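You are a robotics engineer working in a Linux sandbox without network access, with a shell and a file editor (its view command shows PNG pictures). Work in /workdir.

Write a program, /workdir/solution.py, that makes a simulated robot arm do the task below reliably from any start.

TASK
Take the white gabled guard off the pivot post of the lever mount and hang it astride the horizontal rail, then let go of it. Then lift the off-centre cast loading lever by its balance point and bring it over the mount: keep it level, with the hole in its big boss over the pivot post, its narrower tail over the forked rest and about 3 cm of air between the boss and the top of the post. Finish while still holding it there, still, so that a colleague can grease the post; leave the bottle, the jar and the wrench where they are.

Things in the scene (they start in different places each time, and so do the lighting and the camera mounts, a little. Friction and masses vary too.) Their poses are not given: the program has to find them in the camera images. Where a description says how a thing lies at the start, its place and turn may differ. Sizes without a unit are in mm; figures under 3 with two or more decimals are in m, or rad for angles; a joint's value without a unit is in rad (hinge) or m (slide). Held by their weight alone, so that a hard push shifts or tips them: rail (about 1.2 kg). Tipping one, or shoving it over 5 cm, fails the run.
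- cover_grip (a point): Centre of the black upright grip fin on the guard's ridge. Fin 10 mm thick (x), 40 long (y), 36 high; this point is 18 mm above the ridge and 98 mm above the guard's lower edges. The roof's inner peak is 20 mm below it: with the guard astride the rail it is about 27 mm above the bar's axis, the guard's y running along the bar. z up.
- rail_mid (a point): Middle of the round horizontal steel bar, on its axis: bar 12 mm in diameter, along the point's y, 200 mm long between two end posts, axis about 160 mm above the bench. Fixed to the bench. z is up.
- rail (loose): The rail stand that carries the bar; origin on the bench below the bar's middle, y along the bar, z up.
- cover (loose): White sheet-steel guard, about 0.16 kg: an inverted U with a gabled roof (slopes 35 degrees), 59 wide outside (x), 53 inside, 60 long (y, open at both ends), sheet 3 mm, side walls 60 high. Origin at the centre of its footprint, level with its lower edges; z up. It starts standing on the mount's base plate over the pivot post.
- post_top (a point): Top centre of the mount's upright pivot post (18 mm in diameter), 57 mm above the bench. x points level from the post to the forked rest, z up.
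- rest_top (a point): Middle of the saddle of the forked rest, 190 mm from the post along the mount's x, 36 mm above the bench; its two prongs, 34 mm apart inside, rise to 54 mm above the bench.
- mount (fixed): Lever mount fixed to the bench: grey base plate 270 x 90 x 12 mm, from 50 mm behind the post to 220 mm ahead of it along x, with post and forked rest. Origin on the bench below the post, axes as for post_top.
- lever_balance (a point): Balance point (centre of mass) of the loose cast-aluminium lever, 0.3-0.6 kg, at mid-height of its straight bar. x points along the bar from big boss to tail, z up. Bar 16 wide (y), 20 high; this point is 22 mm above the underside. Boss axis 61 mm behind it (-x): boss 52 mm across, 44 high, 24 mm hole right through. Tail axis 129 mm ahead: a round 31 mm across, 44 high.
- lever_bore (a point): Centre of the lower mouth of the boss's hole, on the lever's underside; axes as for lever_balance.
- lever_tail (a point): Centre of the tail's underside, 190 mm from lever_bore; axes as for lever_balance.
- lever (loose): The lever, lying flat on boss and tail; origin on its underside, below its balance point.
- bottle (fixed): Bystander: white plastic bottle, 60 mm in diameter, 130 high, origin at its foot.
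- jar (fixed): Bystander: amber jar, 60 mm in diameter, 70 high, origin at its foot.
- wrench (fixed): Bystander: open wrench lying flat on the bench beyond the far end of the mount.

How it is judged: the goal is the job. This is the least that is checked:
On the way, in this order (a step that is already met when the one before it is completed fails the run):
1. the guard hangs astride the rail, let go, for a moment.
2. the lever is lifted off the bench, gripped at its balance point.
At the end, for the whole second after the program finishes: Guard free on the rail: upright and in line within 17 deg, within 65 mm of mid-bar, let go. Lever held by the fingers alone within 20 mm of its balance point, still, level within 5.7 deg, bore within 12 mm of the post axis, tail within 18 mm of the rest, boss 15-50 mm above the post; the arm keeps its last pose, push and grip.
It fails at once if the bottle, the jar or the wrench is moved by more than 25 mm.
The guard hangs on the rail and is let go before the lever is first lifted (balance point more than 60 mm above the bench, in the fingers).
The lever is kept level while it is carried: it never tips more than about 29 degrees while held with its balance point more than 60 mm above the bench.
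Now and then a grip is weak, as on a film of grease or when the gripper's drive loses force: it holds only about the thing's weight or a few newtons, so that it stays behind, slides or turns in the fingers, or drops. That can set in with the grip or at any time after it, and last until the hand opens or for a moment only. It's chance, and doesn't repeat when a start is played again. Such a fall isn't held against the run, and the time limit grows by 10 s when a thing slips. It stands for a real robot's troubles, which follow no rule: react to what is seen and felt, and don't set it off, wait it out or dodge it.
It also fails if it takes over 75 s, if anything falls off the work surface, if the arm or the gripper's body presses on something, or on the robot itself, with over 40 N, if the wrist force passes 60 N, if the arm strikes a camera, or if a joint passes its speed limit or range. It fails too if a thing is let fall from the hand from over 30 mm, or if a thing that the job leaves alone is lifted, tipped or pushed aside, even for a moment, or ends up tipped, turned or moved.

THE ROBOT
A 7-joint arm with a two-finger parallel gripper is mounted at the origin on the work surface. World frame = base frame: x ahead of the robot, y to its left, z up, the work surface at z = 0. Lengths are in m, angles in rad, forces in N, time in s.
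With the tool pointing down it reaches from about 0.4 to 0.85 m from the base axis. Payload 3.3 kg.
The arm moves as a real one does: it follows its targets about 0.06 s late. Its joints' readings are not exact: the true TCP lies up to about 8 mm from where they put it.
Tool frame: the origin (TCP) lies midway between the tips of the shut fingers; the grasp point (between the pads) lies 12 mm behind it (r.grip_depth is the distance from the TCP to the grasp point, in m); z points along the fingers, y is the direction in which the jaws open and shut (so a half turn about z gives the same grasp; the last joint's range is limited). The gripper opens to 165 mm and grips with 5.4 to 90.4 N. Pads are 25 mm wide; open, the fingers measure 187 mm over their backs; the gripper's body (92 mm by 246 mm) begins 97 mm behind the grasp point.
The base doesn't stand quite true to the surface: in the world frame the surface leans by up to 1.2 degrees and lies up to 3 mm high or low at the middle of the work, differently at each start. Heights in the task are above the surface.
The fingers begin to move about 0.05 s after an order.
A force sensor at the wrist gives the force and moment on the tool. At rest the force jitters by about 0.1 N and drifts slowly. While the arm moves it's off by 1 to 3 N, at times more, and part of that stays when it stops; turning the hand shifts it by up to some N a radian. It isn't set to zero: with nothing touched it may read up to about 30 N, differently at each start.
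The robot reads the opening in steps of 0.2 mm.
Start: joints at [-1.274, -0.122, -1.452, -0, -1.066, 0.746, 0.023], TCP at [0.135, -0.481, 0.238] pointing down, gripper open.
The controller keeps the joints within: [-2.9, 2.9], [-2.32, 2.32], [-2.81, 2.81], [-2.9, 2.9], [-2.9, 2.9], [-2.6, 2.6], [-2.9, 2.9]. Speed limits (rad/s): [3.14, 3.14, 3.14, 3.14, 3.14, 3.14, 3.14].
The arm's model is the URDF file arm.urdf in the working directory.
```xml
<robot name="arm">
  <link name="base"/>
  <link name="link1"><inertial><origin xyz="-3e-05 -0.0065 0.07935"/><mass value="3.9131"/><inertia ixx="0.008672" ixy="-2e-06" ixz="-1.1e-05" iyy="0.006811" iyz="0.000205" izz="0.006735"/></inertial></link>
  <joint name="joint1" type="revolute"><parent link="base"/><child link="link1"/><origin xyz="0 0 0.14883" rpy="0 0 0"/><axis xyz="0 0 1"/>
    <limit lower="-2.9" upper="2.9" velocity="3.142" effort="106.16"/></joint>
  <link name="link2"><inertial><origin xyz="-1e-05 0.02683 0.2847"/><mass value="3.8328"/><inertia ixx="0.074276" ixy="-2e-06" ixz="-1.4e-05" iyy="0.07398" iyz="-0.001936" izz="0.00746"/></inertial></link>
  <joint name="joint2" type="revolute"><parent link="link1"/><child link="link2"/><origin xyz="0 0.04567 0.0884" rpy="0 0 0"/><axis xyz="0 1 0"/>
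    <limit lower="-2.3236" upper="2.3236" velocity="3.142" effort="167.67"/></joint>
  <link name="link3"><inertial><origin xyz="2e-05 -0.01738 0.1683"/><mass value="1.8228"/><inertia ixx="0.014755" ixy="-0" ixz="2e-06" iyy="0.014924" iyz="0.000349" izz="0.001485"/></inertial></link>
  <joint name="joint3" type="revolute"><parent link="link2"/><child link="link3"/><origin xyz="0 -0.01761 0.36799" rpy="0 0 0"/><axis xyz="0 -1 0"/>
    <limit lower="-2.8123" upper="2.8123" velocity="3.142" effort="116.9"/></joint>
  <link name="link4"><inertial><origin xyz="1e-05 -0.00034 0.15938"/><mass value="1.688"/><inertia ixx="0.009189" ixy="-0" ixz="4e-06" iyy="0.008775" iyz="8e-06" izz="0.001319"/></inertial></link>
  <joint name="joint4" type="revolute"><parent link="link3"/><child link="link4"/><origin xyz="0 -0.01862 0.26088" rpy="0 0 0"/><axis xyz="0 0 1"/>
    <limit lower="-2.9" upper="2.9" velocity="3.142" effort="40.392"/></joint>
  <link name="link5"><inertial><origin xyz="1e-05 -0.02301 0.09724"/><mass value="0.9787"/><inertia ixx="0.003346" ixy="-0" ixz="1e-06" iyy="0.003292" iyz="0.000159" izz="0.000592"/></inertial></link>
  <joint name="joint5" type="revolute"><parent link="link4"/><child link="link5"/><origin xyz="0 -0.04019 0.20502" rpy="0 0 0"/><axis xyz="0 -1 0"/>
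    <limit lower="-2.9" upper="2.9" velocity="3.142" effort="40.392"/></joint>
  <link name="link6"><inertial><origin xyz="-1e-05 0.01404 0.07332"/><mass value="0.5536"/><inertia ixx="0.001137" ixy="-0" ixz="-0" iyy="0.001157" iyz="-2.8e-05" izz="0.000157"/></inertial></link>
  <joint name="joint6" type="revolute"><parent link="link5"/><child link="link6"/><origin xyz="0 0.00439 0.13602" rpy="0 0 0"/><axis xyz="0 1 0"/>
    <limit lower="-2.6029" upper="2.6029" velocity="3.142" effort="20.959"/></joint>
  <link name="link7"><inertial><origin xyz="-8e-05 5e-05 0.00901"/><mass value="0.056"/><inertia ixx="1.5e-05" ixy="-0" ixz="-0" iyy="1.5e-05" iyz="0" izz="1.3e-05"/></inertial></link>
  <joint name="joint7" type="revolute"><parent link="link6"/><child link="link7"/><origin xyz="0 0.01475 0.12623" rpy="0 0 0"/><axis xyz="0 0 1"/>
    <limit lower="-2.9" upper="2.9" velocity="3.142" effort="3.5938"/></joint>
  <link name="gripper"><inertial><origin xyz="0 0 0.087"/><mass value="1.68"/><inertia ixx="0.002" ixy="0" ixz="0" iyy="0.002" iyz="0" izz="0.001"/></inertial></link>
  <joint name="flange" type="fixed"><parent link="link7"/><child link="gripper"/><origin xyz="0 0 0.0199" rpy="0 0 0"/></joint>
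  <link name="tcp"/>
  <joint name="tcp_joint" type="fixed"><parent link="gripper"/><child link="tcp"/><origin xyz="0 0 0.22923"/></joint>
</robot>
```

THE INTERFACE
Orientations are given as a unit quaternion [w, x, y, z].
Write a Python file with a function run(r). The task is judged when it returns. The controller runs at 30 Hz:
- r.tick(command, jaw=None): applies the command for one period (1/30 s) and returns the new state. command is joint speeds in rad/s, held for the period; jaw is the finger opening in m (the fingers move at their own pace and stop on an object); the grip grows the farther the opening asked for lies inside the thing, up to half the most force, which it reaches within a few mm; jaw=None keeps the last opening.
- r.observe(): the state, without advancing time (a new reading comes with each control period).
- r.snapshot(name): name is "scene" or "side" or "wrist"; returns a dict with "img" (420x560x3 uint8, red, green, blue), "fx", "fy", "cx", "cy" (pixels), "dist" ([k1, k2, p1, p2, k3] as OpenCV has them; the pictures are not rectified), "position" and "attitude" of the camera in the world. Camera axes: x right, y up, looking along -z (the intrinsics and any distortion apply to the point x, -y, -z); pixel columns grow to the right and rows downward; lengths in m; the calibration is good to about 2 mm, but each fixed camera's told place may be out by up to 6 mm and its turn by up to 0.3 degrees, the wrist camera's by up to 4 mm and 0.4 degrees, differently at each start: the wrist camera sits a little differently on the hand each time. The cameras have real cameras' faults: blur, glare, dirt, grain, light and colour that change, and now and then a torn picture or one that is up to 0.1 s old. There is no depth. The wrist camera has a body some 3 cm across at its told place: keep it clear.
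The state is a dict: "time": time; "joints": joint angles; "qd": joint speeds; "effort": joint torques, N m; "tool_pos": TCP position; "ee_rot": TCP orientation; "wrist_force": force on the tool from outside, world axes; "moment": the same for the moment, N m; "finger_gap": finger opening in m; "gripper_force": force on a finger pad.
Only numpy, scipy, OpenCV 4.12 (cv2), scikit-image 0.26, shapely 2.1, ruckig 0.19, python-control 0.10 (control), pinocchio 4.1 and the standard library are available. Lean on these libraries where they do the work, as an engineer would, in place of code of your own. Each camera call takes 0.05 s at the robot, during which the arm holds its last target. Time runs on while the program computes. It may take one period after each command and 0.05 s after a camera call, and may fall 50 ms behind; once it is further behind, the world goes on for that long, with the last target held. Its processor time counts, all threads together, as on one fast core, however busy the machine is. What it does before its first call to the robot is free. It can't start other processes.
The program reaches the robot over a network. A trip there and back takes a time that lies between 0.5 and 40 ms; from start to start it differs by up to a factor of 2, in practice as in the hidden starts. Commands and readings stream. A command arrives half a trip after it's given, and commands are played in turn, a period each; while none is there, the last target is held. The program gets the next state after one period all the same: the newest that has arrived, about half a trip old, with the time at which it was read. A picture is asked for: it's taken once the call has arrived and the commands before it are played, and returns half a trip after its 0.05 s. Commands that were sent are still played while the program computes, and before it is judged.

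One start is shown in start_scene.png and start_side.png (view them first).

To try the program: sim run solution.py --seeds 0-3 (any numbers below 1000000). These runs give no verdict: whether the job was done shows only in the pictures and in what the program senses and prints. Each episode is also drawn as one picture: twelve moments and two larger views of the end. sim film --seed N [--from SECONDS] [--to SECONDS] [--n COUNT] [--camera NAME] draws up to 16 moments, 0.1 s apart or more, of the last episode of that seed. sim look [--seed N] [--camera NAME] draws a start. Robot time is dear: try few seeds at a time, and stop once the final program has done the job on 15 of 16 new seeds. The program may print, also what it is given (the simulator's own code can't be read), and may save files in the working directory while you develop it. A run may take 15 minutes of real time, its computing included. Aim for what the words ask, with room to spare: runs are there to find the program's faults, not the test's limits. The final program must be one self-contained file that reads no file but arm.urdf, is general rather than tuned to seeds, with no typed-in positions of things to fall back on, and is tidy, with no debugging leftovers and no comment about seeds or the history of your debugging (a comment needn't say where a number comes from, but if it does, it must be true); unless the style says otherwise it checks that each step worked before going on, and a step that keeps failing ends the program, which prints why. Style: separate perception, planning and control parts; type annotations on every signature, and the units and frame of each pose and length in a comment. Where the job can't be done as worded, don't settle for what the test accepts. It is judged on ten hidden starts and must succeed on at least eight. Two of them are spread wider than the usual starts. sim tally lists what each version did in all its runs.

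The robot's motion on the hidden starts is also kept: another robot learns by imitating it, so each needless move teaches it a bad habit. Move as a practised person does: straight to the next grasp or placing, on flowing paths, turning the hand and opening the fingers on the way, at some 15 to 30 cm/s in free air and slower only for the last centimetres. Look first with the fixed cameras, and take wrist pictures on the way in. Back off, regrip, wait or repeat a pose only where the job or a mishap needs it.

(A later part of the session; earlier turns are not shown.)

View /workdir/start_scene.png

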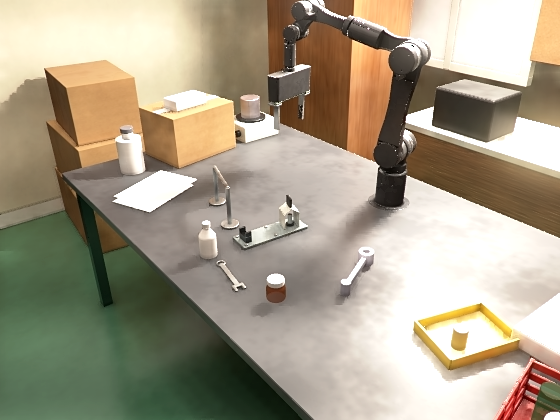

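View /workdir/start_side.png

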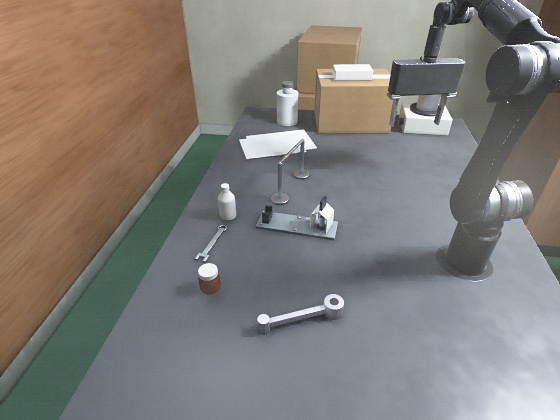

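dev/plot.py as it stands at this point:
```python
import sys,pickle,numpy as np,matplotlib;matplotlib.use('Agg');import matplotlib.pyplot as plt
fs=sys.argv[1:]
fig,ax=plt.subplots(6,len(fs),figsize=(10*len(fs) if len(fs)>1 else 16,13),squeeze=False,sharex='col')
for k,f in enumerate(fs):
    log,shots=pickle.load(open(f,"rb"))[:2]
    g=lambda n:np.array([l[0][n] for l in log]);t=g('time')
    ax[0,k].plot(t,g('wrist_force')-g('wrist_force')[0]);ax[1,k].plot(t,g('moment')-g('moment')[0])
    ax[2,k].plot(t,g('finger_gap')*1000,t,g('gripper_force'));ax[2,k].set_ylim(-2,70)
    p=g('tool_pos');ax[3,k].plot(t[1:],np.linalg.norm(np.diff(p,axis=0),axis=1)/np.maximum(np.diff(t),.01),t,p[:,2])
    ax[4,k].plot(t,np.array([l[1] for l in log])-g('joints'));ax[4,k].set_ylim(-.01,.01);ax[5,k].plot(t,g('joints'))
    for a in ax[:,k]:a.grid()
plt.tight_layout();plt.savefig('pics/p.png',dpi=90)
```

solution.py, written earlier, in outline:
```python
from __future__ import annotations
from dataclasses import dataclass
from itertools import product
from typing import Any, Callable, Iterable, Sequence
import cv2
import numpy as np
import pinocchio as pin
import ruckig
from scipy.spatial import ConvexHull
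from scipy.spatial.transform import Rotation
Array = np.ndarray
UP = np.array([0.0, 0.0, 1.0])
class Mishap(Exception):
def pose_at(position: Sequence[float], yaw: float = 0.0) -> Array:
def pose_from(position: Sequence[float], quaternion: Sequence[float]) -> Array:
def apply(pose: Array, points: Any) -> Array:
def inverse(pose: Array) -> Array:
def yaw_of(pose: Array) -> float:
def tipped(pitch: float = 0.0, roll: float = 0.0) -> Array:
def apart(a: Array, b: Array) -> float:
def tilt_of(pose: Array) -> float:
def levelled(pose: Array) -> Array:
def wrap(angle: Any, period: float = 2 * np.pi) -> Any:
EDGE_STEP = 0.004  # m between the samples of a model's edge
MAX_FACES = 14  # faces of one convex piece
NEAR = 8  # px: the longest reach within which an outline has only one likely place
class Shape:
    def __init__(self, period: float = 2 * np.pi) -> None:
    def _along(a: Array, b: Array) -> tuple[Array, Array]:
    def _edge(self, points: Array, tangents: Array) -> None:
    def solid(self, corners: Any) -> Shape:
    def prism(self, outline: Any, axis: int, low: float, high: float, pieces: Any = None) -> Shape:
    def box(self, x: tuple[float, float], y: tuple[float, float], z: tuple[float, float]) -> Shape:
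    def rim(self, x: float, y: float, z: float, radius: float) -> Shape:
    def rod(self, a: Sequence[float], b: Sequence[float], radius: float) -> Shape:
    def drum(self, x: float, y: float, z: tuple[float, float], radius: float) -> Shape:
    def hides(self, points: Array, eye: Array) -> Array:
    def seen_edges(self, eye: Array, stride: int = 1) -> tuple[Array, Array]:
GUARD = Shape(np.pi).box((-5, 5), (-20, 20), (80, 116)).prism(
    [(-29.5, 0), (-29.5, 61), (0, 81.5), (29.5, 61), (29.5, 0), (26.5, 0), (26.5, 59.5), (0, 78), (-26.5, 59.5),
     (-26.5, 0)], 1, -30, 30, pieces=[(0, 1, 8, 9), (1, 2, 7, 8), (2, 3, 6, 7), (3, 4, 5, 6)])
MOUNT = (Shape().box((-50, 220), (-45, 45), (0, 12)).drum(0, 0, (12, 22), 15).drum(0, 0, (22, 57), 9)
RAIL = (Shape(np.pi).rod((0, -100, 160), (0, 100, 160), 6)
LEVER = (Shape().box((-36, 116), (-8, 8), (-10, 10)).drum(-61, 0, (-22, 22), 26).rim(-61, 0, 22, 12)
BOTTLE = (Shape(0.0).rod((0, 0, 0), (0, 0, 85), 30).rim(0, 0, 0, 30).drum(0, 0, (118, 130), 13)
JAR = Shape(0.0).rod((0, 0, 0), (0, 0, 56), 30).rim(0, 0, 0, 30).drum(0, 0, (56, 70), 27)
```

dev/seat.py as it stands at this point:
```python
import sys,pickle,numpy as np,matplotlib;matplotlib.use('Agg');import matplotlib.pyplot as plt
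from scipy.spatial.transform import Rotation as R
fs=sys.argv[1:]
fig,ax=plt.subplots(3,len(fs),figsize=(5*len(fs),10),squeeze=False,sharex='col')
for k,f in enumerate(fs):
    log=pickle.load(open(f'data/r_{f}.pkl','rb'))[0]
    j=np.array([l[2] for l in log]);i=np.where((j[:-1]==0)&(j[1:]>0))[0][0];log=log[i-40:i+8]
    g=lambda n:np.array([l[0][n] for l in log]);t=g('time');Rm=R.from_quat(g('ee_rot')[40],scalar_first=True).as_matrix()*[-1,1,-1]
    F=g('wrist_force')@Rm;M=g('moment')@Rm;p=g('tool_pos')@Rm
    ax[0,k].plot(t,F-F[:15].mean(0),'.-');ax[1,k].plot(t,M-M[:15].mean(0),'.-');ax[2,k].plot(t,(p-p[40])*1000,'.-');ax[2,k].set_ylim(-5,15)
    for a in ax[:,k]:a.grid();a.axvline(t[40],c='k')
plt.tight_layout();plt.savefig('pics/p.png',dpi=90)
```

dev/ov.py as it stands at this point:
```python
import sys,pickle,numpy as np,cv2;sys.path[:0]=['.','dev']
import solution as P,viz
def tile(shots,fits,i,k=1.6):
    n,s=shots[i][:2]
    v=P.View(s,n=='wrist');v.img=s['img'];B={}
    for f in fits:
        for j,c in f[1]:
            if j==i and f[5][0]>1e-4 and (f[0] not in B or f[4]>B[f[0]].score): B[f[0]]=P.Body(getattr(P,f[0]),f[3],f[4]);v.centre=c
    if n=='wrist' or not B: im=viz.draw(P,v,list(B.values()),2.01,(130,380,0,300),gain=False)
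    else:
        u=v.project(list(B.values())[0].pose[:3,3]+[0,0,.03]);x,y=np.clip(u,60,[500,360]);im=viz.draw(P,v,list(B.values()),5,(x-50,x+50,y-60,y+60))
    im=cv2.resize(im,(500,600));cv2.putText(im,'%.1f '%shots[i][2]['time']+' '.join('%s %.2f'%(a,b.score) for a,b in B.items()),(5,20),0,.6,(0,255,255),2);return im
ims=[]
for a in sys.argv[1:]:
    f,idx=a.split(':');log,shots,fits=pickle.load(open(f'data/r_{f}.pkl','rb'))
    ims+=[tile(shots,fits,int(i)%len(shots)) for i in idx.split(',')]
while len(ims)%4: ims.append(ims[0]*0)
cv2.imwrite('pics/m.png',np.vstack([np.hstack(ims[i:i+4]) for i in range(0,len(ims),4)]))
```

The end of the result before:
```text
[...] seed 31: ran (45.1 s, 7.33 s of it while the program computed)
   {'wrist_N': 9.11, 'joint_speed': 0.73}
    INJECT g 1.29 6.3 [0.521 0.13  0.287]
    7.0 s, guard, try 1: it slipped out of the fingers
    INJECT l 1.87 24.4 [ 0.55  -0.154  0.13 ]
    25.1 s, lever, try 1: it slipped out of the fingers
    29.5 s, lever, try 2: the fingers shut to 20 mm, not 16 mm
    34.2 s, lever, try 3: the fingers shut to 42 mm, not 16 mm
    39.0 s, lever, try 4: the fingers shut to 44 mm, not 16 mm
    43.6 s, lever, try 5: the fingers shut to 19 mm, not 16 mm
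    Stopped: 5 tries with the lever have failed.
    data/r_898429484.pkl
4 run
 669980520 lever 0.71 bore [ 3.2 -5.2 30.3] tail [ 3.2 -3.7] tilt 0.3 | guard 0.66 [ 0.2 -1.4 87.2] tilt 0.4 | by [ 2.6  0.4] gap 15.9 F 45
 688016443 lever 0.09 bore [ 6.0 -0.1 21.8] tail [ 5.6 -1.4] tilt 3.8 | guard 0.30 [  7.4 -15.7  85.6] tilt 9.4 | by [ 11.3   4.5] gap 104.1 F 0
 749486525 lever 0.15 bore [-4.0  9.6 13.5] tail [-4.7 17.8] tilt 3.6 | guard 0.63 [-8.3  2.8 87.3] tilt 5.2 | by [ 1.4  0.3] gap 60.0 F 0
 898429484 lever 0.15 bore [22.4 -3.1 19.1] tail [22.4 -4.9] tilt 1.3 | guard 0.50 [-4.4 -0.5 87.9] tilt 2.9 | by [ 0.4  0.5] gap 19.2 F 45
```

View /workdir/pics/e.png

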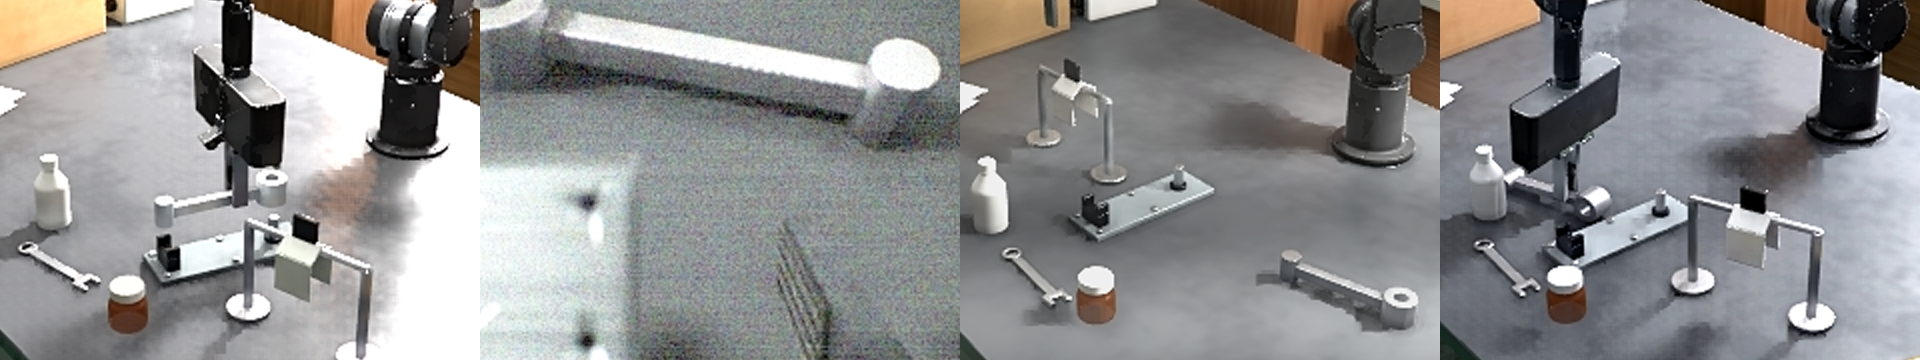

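```bash
cd /workdir; python3 dev/plot.py data/r_688016443.pkl; sed -i 's/^plt.tight/[a.set_xlim(0,min(t[-1],25)) for a in ax.ravel()]\nplt.tight/' dev/plot.py;python3 dev/plot.py data/r_688016443.pkl;  sim film --seed 29 --from 6 --to 20 --n 12; python3 - <<'E'
import pickle,numpy as np,sys
from solution import *
np.set_printoptions(precision=3,suppress=True,linewidth=200)
for f in('749486525','688016443'):
    log,shots,fits=pickle.load(open(f'data/r_{f}.pkl','rb'))
    for x in [x for x in fits if x[0]=='GUARD' and (x[4]>.42 or len(x[1])==1)][:12]: print(x[0],[i for i,_ in x[1]],round(x[4],2),x[3][:3,3],round(tilt_of(x[3]),2),pin.rpy.matrixToRpy(x[3][:3,:3].copy()))
    print(survey([View(s[1],False) for s in shots[1:3]]).rail.pose)
E
```

View /workdir/pics/p.png

```text
picture: /workdir/pics/part_0_29.png
GUARD [3] 0.57 [ 0.429 -0.08   0.013] 0.01 [-0.003  0.012  2.893]
GUARD [4] 0.2 [ 0.502 -0.315  0.205] 0.0 [ 0.002  0.004 -3.03 ]
GUARD [5, 6] 0.44 [ 0.773 -0.195  0.002] 0.07 [-0.033 -0.065  0.457]
GUARD [5, 6] 0.44 [ 0.757 -0.167  0.056] 1.52 [1.525 0.035 0.465]
GUARD [5, 6] 0.42 [ 0.569 -0.038  0.041] 2.0 [-2.979  1.139  1.677]
GUARD [5, 6] 0.67 [ 0.557 -0.001  0.069] 2.22 [2.928 0.908 1.573]
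GUARD [7, 8] 0.62 [ 0.557 -0.001  0.07 ] 2.21 [2.936 0.916 1.583]
GUARD [9, 10] 0.63 [ 0.557 -0.001  0.07 ] 2.21 [2.94  0.916 1.589]
GUARD [11, 12] 0.63 [ 0.557 -0.001  0.07 ] 2.21 [2.943 0.917 1.593]
[[ 0.993 -0.114 -0.007  0.51 ]
 [ 0.114  0.993  0.004 -0.313]
 [ 0.006 -0.004  1.     0.002]
 [ 0.     0.     0.     1.   ]]
GUARD [3] 0.51 [ 0.407 -0.115  0.009] 0.02 [-0.004  0.014  2.925]
GUARD [4, 5] 0.43 [ 0.77  -0.105  0.064] 1.55 [1.553 0.02  0.311]
GUARD [4, 5] 0.43 [ 0.447 -0.062  0.048] 2.12 [-2.999  1.013  1.513]
GUARD [6] 0.1 [ 0.46  -0.056  0.06 ] 2.12 [-3.011  1.015  1.507]
GUARD [7] 0.12 [ 0.445 -0.066  0.067] 2.12 [-3.005  1.017  1.508]
GUARD [8] 0.13 [ 0.46  -0.053  0.057] 2.12 [-3.013  1.013  1.506]
GUARD [9, 10] 0.55 [ 0.45  -0.064  0.047] 2.13 [-2.998  1.007  1.514]
GUARD [9, 10] 0.63 [ 0.456 -0.362  0.069] 2.02 [3.063 1.118 1.273]
GUARD [9, 10] 0.43 [ 0.452 -0.052  0.056] 1.89 [-2.852  1.236  1.569]
GUARD [11] 0.1 [ 0.455 -0.36   0.077] 2.02 [3.06  1.12  1.271]
GUARD [12] 0.11 [ 0.453 -0.363  0.059] 2.02 [3.058 1.115 1.27 ]
GUARD [13] 0.11 [ 0.453 -0.362  0.06 ] 2.02 [3.061 1.116 1.272]
[[ 0.996 -0.092  0.005  0.36 ]
 [ 0.092  0.996  0.011  0.313]
 [-0.006 -0.01   1.    -0.004]
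 [ 0.     0.     0.     1.   ]]
```

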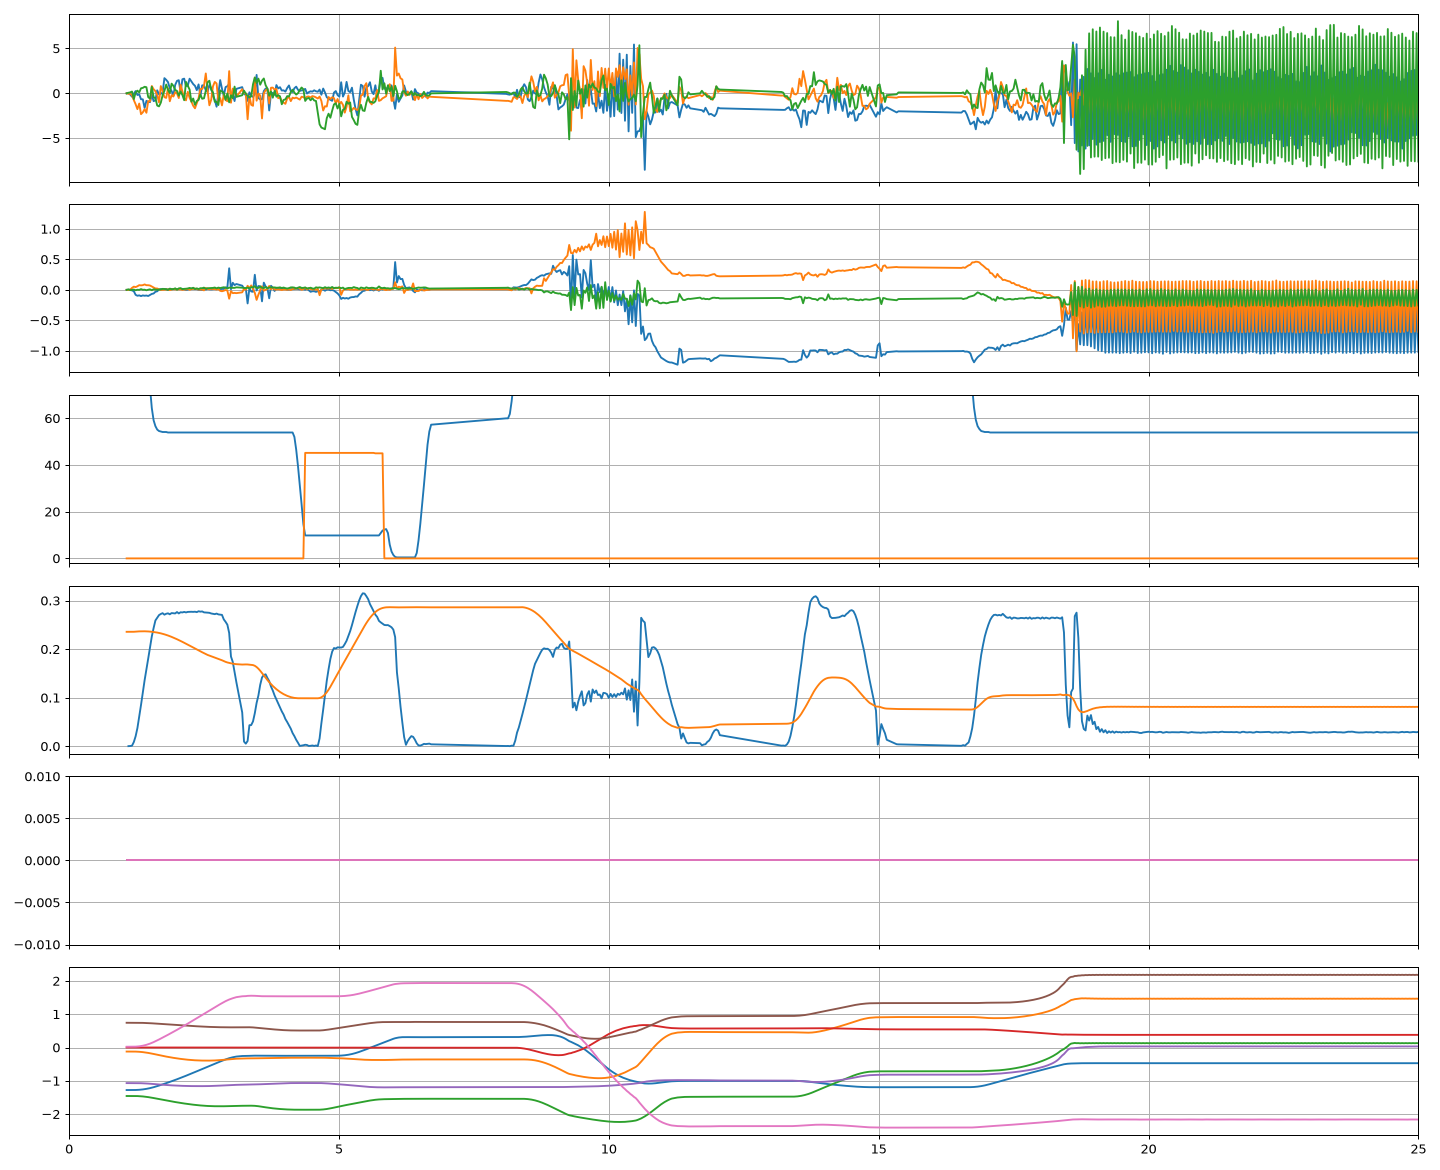

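```bash
cd /workdir; python3 - <<'E'
t=open('dev/ov.py').read().replace("x-50,x+50,y-60,y+60","x-50,x+50,y-60,y+60");open('dev/ov.py','w').write(t)
E
python3 dev/ov.py 749486525:4,5,6 688016443:4,5,6,9,10
```

View /workdir/pics/m.png

View /workdir/pics/part_0_29.png

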